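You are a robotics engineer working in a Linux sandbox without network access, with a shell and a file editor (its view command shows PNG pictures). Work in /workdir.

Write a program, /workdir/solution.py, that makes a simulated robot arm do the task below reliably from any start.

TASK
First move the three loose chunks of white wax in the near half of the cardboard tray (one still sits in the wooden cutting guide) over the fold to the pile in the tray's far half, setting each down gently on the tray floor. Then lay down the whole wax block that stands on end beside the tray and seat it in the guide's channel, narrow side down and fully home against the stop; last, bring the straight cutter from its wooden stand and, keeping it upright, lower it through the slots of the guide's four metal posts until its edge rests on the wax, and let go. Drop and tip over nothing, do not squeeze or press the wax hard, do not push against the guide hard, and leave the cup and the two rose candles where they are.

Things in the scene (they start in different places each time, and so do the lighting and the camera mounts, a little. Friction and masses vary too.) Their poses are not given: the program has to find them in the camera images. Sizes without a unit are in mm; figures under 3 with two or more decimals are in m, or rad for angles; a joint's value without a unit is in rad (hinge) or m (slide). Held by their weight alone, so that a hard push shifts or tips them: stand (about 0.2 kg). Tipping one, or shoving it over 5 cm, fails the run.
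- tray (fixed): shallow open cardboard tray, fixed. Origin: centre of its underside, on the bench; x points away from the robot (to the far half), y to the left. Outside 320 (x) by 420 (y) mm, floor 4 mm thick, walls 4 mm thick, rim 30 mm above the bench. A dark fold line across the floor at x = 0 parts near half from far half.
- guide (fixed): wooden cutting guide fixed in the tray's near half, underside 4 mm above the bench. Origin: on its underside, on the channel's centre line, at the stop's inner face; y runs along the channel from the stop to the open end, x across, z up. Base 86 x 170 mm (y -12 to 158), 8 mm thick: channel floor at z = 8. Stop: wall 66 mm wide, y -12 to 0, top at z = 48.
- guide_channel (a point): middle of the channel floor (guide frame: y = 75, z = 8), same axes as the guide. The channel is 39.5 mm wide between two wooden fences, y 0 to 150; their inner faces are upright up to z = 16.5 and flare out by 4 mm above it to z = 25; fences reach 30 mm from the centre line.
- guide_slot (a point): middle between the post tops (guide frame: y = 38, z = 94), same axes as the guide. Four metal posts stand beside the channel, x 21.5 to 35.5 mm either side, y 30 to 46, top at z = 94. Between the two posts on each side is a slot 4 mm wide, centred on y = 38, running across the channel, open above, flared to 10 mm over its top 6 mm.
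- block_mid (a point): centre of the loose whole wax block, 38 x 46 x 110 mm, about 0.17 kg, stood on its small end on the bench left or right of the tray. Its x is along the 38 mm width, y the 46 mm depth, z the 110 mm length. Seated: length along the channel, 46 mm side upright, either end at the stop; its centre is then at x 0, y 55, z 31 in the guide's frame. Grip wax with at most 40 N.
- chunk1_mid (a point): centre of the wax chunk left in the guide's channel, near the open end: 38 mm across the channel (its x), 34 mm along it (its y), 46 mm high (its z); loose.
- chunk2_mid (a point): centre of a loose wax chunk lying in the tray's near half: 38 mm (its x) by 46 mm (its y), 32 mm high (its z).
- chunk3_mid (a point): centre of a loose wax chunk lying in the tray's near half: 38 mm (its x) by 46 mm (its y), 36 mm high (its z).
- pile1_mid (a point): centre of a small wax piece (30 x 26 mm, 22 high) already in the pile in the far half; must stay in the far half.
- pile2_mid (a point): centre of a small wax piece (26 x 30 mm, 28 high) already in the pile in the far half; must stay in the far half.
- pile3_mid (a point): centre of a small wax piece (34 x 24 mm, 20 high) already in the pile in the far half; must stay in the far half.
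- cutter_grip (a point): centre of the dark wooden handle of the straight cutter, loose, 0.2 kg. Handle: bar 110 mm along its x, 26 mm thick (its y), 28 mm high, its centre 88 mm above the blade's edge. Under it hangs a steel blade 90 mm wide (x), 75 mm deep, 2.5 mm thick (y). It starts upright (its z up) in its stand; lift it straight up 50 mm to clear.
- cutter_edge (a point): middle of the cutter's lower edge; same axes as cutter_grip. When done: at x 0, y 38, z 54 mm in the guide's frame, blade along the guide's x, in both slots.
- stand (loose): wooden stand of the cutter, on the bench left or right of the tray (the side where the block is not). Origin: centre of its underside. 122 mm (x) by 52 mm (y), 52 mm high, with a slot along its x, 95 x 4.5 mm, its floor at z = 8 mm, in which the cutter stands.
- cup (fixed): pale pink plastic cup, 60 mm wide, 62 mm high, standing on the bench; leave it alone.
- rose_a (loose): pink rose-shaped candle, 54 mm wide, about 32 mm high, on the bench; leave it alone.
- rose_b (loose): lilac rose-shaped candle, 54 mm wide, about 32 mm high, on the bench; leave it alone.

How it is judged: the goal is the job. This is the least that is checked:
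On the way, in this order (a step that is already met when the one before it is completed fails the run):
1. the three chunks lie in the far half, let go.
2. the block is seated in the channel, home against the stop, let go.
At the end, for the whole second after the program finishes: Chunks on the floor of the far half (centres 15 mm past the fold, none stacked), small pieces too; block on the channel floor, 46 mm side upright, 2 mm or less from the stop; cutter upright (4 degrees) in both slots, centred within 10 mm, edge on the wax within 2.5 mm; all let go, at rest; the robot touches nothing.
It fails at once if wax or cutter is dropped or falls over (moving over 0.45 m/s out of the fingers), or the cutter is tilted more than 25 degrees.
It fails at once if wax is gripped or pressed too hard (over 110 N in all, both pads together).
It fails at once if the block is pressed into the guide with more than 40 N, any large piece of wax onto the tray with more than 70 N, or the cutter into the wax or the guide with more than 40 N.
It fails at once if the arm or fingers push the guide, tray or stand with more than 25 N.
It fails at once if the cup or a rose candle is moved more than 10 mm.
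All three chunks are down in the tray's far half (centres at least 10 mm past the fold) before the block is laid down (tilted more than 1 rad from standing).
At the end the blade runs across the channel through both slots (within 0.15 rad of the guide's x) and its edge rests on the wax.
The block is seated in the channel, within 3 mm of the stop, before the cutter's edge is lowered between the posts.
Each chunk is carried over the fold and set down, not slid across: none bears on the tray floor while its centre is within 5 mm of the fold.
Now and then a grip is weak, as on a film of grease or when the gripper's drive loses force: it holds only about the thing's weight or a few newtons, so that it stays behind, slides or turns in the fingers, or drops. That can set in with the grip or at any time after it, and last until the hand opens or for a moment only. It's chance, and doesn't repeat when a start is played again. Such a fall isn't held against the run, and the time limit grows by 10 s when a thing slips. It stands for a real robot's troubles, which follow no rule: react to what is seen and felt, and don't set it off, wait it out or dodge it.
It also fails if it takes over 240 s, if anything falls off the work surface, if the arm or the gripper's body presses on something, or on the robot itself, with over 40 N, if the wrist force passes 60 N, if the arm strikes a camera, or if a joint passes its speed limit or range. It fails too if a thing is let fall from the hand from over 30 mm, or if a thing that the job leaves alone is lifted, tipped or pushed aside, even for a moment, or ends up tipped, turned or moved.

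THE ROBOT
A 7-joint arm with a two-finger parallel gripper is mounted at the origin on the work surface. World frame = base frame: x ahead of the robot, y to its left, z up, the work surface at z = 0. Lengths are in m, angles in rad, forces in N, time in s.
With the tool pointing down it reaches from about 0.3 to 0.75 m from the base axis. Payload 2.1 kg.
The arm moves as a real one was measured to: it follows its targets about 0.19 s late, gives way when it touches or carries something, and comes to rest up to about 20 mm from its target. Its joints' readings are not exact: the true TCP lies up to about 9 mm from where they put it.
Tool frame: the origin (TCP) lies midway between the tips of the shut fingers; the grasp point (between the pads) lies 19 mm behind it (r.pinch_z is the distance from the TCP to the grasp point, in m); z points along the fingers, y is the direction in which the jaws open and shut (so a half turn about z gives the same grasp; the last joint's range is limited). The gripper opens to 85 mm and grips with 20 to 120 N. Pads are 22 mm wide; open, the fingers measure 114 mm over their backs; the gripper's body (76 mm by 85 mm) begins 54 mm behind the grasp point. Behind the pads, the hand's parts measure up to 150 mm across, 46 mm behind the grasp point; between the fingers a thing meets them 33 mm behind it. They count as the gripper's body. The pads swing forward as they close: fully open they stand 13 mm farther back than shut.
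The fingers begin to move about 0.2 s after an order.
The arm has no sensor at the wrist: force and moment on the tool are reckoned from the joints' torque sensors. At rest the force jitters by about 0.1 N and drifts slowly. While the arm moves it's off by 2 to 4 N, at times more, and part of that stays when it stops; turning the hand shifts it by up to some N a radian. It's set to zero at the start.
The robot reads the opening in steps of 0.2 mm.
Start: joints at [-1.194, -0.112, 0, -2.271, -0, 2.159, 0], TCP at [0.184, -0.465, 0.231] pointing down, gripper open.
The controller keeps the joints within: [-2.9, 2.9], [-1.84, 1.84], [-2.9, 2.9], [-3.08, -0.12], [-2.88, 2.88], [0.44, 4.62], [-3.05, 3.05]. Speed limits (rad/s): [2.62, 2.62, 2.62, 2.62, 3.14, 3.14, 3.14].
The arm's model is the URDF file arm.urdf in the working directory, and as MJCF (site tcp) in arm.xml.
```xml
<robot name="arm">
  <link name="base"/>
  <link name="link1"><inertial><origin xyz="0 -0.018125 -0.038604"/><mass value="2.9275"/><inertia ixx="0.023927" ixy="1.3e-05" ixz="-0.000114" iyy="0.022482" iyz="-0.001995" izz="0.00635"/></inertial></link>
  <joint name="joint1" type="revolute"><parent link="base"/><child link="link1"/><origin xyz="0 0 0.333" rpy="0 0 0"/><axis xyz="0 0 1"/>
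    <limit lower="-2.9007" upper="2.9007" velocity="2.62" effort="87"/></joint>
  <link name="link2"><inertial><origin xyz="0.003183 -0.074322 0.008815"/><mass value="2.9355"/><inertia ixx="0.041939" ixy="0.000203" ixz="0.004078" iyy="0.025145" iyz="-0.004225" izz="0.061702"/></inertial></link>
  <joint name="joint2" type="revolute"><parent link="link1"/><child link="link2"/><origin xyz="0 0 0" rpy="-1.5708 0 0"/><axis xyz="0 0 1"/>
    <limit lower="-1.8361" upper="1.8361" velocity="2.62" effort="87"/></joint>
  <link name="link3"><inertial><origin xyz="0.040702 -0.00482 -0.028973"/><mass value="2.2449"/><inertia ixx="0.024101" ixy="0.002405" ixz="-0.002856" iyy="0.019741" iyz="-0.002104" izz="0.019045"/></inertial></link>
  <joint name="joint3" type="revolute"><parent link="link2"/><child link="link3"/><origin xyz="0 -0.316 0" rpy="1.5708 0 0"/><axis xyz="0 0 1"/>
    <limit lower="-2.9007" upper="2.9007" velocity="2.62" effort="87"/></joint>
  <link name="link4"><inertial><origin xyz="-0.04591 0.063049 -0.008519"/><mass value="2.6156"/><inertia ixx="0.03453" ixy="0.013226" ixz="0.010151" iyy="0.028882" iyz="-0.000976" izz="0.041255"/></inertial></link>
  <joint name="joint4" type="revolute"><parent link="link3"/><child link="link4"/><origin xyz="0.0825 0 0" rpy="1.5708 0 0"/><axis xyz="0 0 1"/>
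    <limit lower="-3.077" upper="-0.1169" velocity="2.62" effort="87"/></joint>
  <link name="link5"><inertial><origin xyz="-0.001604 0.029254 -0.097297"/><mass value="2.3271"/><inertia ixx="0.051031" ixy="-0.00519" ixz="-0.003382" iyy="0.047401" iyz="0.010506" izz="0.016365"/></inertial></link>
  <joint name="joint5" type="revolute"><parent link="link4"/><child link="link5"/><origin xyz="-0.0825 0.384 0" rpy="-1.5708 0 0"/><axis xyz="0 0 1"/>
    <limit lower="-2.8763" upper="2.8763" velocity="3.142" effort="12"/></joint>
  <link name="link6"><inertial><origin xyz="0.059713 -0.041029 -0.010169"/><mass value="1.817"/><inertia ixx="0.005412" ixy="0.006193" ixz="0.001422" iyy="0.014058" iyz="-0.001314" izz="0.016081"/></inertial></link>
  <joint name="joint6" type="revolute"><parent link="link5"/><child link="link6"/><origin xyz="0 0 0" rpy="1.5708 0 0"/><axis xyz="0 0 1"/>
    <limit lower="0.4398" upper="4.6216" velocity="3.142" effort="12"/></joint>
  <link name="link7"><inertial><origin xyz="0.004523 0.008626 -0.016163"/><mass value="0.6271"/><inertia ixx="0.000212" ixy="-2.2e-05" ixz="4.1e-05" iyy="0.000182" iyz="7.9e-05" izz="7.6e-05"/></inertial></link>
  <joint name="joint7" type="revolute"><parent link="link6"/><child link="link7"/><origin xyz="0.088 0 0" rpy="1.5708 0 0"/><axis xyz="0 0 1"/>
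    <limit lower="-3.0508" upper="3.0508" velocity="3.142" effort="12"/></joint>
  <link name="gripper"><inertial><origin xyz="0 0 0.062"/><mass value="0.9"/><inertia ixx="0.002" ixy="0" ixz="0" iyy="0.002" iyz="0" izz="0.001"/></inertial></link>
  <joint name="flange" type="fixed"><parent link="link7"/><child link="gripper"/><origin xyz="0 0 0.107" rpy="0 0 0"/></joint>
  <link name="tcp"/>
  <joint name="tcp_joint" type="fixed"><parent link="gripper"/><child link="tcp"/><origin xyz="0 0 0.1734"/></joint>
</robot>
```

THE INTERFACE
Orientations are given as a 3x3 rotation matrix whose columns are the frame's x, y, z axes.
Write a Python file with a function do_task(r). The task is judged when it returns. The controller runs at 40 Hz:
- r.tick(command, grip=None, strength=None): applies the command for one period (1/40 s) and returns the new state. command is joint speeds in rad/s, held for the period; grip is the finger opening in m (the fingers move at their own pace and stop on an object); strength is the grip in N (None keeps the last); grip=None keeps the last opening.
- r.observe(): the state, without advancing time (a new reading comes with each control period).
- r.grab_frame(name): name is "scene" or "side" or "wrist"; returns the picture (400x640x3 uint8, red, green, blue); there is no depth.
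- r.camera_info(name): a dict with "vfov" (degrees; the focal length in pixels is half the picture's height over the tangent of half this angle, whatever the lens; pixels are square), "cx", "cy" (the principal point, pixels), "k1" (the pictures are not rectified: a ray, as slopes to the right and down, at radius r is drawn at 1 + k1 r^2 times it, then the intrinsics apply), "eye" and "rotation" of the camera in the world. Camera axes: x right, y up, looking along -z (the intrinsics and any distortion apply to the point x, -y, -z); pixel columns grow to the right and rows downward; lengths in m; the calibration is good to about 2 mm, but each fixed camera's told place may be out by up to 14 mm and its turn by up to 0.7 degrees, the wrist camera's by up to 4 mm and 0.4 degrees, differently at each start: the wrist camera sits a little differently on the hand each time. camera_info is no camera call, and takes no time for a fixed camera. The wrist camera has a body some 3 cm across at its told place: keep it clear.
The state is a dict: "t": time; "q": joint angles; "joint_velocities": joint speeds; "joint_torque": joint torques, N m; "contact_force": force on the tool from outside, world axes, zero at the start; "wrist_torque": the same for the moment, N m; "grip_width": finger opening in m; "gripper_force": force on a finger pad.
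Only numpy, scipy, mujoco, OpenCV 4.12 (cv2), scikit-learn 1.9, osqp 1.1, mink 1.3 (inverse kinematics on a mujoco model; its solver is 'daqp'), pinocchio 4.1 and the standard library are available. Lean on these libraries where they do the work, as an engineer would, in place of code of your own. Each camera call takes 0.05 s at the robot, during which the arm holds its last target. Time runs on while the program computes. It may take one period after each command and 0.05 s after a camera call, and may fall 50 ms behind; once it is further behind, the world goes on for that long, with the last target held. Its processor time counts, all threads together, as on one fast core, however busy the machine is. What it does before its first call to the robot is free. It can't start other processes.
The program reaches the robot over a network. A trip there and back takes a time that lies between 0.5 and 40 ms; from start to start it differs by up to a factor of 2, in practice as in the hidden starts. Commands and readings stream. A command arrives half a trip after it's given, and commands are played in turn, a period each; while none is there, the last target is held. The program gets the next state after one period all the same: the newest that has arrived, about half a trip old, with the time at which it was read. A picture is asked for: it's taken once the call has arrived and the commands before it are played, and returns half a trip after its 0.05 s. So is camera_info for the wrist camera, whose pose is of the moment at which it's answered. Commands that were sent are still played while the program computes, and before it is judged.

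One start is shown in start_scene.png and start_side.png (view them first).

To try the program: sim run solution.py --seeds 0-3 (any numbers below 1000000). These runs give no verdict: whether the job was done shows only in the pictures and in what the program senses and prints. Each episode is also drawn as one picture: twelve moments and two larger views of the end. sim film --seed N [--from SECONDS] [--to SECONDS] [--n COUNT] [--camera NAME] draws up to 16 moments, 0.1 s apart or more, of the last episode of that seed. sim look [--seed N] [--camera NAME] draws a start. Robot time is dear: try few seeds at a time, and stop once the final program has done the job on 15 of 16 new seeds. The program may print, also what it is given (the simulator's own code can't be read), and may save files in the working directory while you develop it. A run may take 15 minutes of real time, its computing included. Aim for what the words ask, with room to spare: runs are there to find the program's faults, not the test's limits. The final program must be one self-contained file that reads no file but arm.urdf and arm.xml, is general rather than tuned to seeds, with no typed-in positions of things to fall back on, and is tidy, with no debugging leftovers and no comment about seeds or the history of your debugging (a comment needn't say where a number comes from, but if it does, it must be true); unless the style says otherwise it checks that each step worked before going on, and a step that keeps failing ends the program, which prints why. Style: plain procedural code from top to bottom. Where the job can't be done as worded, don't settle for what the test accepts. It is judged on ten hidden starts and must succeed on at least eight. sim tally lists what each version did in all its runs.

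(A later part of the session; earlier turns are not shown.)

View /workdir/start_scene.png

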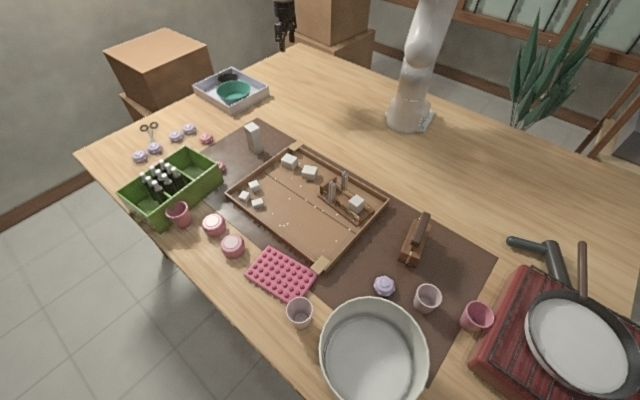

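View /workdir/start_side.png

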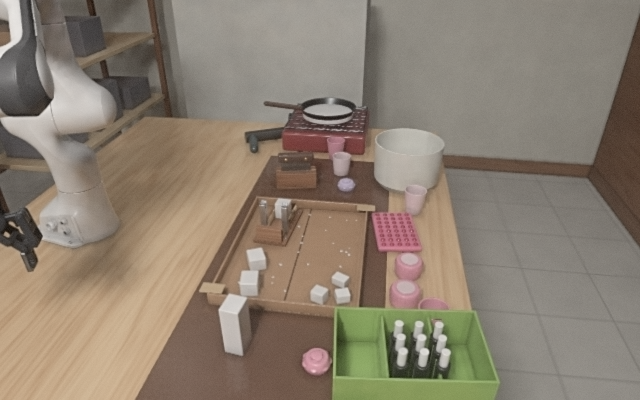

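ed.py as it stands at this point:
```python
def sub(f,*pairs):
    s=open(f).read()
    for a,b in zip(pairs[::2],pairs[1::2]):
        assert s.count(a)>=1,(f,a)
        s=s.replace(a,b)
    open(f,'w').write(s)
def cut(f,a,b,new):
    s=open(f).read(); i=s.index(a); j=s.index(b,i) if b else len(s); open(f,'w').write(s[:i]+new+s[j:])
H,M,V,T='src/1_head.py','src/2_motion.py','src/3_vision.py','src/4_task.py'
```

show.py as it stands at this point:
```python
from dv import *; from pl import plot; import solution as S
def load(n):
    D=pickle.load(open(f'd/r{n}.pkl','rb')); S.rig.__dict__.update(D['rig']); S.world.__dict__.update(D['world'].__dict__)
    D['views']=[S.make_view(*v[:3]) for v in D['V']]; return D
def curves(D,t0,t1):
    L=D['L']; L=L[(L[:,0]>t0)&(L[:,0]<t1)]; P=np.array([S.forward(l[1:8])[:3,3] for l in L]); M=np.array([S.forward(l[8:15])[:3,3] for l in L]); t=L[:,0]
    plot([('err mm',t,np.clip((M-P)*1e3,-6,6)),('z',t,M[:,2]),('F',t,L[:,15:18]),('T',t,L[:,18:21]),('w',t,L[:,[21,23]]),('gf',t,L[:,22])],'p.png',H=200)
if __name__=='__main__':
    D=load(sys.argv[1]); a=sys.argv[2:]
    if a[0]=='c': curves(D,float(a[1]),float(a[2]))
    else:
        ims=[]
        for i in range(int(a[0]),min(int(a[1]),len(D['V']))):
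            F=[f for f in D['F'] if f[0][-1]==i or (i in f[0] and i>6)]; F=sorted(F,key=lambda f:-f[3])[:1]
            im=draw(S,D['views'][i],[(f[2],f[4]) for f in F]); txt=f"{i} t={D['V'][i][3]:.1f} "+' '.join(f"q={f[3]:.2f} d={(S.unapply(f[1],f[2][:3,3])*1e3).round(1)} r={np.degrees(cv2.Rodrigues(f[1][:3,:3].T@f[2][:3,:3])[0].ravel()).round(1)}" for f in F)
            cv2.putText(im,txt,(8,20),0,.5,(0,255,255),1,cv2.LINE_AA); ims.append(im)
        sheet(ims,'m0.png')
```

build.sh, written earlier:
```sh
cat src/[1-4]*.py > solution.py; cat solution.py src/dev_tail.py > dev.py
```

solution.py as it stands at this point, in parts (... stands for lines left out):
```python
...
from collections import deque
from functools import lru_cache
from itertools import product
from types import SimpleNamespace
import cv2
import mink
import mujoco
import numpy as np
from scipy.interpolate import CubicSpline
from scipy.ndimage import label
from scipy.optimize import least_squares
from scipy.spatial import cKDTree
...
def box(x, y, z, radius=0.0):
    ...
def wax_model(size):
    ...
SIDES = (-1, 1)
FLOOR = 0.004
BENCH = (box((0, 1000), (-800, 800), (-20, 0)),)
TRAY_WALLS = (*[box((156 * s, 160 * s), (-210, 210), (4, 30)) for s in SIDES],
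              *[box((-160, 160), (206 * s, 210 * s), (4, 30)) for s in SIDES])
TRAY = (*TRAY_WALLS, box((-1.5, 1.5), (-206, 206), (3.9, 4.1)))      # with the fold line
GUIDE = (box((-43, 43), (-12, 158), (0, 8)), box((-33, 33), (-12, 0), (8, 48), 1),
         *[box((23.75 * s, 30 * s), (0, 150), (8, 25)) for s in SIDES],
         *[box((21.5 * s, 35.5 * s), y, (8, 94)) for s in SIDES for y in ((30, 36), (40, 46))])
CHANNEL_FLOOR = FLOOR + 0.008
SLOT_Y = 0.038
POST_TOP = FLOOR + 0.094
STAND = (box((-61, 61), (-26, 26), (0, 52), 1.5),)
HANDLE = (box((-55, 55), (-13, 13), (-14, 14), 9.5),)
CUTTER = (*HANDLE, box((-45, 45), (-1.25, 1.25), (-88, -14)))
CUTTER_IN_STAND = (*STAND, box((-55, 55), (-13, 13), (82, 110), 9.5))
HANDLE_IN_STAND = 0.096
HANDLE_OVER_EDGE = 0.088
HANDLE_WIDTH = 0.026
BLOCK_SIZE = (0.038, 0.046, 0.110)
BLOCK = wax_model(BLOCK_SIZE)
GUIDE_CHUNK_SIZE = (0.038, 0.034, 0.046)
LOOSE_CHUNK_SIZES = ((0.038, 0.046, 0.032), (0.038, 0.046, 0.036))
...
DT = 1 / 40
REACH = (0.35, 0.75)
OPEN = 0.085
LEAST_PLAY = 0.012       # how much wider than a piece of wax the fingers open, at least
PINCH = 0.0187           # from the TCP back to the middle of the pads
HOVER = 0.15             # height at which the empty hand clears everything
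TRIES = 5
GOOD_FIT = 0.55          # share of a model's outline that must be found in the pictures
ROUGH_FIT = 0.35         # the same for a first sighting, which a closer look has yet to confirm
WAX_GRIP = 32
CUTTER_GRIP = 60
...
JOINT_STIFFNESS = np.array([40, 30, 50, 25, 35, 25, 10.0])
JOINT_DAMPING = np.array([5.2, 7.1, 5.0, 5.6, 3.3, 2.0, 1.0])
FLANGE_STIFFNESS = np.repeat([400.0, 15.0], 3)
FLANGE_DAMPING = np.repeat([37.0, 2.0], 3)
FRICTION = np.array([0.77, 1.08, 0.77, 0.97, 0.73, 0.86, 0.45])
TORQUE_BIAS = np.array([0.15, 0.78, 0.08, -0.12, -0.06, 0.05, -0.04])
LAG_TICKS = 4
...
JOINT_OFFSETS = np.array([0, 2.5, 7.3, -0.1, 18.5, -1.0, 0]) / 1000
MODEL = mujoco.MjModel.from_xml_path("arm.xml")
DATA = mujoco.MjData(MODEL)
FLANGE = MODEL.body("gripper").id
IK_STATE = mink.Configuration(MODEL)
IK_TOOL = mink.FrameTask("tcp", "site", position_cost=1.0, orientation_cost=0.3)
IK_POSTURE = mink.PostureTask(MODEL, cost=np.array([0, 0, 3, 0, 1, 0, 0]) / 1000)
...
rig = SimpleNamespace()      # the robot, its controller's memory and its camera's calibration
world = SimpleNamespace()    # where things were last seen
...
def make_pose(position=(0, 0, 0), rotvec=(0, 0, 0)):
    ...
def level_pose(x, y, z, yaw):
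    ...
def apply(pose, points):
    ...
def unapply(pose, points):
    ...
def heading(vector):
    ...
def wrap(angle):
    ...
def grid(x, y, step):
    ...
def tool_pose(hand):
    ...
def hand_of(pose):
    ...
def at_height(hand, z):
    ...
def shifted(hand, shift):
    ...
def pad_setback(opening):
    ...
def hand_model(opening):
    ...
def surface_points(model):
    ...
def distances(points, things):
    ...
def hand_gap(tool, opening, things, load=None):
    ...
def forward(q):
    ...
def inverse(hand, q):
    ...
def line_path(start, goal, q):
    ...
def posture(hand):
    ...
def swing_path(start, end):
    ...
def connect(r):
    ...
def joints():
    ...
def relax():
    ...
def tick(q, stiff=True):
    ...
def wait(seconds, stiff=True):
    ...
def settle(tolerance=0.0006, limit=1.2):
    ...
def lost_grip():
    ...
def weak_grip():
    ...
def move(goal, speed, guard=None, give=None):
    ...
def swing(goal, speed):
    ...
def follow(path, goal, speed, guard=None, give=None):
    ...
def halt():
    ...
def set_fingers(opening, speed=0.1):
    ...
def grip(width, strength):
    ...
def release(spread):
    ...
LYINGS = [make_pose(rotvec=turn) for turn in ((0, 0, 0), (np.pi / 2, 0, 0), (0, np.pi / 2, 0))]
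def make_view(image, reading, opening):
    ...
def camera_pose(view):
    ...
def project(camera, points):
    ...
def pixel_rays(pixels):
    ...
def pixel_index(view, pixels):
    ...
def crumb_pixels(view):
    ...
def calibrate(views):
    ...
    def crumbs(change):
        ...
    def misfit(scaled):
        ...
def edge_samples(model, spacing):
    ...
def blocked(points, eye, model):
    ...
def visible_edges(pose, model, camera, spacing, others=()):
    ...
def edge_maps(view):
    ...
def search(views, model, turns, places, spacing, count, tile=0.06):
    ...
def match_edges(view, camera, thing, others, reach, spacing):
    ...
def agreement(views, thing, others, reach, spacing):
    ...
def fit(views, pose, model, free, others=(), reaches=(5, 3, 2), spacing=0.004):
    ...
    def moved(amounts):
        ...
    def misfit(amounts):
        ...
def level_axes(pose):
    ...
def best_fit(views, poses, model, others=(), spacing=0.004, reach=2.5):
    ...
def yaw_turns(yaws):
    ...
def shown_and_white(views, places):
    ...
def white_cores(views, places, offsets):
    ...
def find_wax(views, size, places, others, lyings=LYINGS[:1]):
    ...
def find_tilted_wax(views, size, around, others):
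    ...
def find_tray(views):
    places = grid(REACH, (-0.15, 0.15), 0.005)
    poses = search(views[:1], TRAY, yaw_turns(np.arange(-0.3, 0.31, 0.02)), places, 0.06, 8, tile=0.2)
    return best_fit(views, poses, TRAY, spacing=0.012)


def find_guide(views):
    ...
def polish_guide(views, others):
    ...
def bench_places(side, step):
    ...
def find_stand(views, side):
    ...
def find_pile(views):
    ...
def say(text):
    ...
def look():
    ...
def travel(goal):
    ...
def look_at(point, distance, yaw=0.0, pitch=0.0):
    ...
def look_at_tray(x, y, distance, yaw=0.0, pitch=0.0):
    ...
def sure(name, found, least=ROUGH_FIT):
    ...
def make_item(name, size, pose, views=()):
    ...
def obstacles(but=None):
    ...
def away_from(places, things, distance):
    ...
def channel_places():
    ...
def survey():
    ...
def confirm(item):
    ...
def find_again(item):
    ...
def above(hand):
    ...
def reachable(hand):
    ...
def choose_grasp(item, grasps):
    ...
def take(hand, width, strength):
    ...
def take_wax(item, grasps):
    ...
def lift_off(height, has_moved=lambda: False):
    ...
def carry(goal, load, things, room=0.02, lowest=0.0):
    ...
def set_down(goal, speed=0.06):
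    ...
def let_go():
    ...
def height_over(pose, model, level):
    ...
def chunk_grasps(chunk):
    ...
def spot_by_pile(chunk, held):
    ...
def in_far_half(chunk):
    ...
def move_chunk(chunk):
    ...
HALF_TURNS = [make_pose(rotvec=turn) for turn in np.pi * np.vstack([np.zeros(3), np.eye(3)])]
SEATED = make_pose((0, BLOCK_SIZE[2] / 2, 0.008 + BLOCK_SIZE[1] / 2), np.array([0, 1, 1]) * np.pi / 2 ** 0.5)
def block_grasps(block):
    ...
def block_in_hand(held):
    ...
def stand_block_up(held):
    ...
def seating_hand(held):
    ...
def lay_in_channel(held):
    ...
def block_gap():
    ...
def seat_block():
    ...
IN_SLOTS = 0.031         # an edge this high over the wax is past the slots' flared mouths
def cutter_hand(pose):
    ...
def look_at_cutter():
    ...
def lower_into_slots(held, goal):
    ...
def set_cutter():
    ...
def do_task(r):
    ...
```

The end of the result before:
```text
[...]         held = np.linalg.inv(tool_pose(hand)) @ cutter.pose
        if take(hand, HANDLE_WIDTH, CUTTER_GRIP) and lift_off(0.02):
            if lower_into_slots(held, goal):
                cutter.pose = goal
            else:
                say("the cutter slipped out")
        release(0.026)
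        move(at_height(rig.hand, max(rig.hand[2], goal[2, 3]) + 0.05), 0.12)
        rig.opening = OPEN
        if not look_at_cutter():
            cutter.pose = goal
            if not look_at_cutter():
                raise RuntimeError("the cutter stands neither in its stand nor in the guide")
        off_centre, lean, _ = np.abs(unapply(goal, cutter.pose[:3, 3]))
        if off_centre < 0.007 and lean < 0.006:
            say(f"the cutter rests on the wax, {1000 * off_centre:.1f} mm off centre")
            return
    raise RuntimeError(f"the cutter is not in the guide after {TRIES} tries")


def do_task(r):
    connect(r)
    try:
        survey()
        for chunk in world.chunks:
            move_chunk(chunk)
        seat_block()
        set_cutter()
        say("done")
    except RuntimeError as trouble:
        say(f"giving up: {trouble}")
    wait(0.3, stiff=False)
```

```bash
cd /workdir && cat > tmp.py <<'E'
from ed import *
sub(V,'''    return best_fit(views, poses, TRAY, spacing=0.012)
''','''    pose, _ = best_fit(views, poses, TRAY, spacing=0.012)
    # Its long edges fix the turn and the distance well, but may hold a fit that is off to one side.
    sideways = [pose]
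    for middle in np.arange(-0.06, 0.061, 0.02):
        places = apply(pose, grid((0, 0), (middle - 0.01, middle + 0.01), 0.001))
        sideways += search(views, TRAY, yaw_turns([heading(pose[:3, 0])]), places, 0.012, 1, tile=2.0)
    return best_fit(views, sideways, TRAY, spacing=0.012)
''')
E
python tmp.py && sh build.sh && cat > t14.py <<'E'
from show import *
import glob
# force the first stage to lock on a y-shifted rival and see whether the second stage recovers
for fn in sorted(glob.glob('d/r*.pkl'))[int(sys.argv[1])::4]:
    D=load(fn[3:-4]); V=D['views']; vs=[V[i] for i in (0,2,3,4,6)]
    t=time.process_time(); b=S.find_tray(vs); t=time.process_time()-t; o=[]
    se=S.search
    for dy in (-.045,-.022,-.008,.008,.022,.045):
        first=[1]
        S.search=lambda *a,**k:[b[0]@S.level_pose(0,dy,0,0)] if first and first.pop() else se(*a,**k)
        c=S.find_tray(vs); o.append('%.1f'%(1e3*np.linalg.norm(c[0][:2,3]-b[0][:2,3])))
    S.search=se
    w=getattr(D['world'],'tray')
    print(fn,'q %.2f t %.1f vs log %.1f'%(b[1],t,1e3*np.linalg.norm(w[:2,3]-b[0][:2,3])),*o)
E
for k in 0 1 2 3; do python t14.py $k > o$k.txt 2>&1 & done; wait; cat o?.txt
```

```text
d/r0.pkl q 0.89 t 3.7 vs log 0.0 0.0 0.0 0.0 0.0 0.0 0.0
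d/r204.pkl q 0.89 t 4.0 vs log 0.1 0.0 0.0 0.0 0.0 0.0 0.0
d/r2742.pkl q 0.87 t 4.2 vs log 0.0 0.0 0.0 0.0 0.0 0.0 0.0
d/r4519.pkl q 0.90 t 4.1 vs log 0.0 0.0 0.0 0.0 0.0 0.0 0.0
d/r7241.pkl q 0.88 t 4.1 vs log 0.1 0.0 0.0 0.0 0.0 0.0 0.0
d/r8174.pkl q 0.86 t 4.2 vs log 0.1 0.0 0.0 0.0 0.0 0.0 0.0
d/r9197.pkl q 0.83 t 4.4 vs log 0.1 0.0 0.0 0.0 0.0 0.0 0.0
d/r1691.pkl q 0.90 t 3.8 vs log 0.0 0.0 0.0 0.0 0.0 0.0 0.0
d/r2253.pkl q 0.90 t 4.0 vs log 0.2 0.0 0.0 0.0 0.0 0.0 0.0
d/r36.pkl q 0.85 t 4.1 vs log 0.1 0.0 0.0 0.0 0.0 0.0 0.0
d/r5318.pkl q 0.83 t 4.2 vs log 0.1 0.0 0.0 0.0 0.0 0.0 0.0
d/r75.pkl q 0.89 t 4.2 vs log 0.1 0.0 0.0 0.0 0.0 0.0 0.0
d/r829.pkl q 0.88 t 4.1 vs log 0.1 0.0 0.0 0.0 0.0 0.0 0.0
d/r9928.pkl q 0.89 t 4.3 vs log 0.3 0.0 0.0 0.0 0.0 0.0 0.0
d/r1755.pkl q 0.88 t 3.9 vs log 0.1 0.0 0.0 0.0 0.0 0.0 0.0
d/r2361.pkl q 0.89 t 4.2 vs log 0.1 0.0 0.0 0.0 0.0 0.0 0.0
d/r3688.pkl q 0.79 t 4.1 vs log 52.1 0.0 0.0 0.0 0.0 0.0 0.0
d/r6128.pkl q 0.91 t 3.9 vs log 0.1 0.0 0.0 0.0 0.0 0.0 0.0
d/r7525.pkl q 0.88 t 4.1 vs log 0.1 0.0 0.0 0.0 0.1 0.0 0.0
d/r8840.pkl q 0.92 t 4.2 vs log 0.1 0.1 0.0 0.0 0.0 0.0 0.0
d/r2029.pkl q 0.79 t 3.7 vs log 0.1 0.0 0.0 0.0 0.0 0.0 0.0
d/r2639.pkl q 0.81 t 4.0 vs log 0.1 0.0 0.0 0.0 0.0 0.0 0.0
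d/r441.pkl q 0.87 t 3.9 vs log 0.1 0.0 0.0 0.0 0.0 0.0 0.0
d/r6935.pkl q 0.89 t 4.0 vs log 0.2 0.0 0.0 0.0 0.0 0.0 0.0
d/r7603.pkl q 0.83 t 4.1 vs log 0.1 0.0 0.0 0.0 0.0 0.0 0.0
d/r8895.pkl q 0.90 t 4.2 vs log 0.0 0.0 0.0 0.0 0.0 0.0 0.0
d/r0.pkl tray 0.84 tray 0.87 guide 0.72 chunk  0.88 guide 0.75 first  0.90 second 0.81 block 0.99 cutter 0.81 [0.99, 0.39] [0.032, 0.036] 3
d/r1691.pkl tray 0.84 tray 0.87 guide 0.71 chunk  0.90 guide 0.75 first  0.92 second 0.82 block 1.00 cutter 0.82 [1.0, 0.35] [0.032, 0.032] 3
d/r204.pkl tray 0.87 tray 0.88 guide 0.73 chunk  0.88 guide 0.74 first  0.92 second 0.72 block 1.00 cutter 0.97 [1.0, 0.34] [0.032, 0.036] 3
d/r2253.pkl tray 0.85 tray 0.88 guide 0.74 chunk  0.95 guide 0.75 first  0.87 second 0.87 block 1.00 cutter 0.87 [0.0, 1.0] [0.032, 0.032] 3
d/r2361.pkl tray 0.83 tray 0.85 guide 0.69 chunk  0.88 guide 0.73 first  0.90 second 0.84 block 0.98 cutter 0.81 [0.0, 0.98] [0.032, 0.036] 3
d/r36.pkl tray 0.68 tray 0.82 guide 0.72 chunk  0.87 guide 0.77 first  0.97 second 0.79 block 0.98 cutter 0.76 [0.98, 0.34] [0.032, 0.036] 3
d/r6128.pkl tray 0.86 tray 0.88 guide 0.74 chunk  0.87 guide 0.77 first  0.87 second 0.83 block 0.95 cutter 0.91 [0.95, 0.34] [0.032, 0.036] 3
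d/r6935.pkl tray 0.86 tray 0.86 guide 0.74 chunk  0.95 guide 0.75 first  0.88 second 0.88 block 1.00 cutter 0.86 [0.0, 1.0] [0.032, 0.032] 3
d/r7241.pkl tray 0.82 tray 0.84 guide 0.75 chunk  0.92 guide 0.77 first  0.85 second 0.93 block 1.00 cutter 0.81 [0.47, 1.0] [0.032, 0.032] 3
d/r7525.pkl tray 0.86 tray 0.86 guide 0.67 chunk  0.89 guide 0.74 first  0.84 second 0.76 block 0.91 cutter 0.84 [0.0, 0.91] [0.032, 0.036] 3
d/r8174.pkl tray 0.83 tray 0.85 guide 0.72 chunk  0.98 guide 0.75 first  0.97 second 0.91 block 0.99 cutter 0.92 [0.99, 0.36] [0.036, 0.032] 3
d/r829.pkl tray 0.87 tray 0.86 guide 0.70 chunk  0.88 guide 0.76 first  0.79 second 0.84 block 0.97 cutter 0.76 [0.97, 0.4] [0.032, 0.036] 3
d/r8840.pkl tray 0.91 tray 0.89 guide 0.67 chunk  0.90 guide 0.73 first  0.73 second 0.77 block 0.98 cutter 0.87 [0.98, 0.27] [0.032, 0.036] 3
d/r9928.pkl tray 0.85 tray 0.85 guide 0.74 chunk  0.90 guide 0.76 first  0.85 second 0.77 block 0.95 cutter 0.87 [0.95, 0.39] [0.032, 0.032] 3
```

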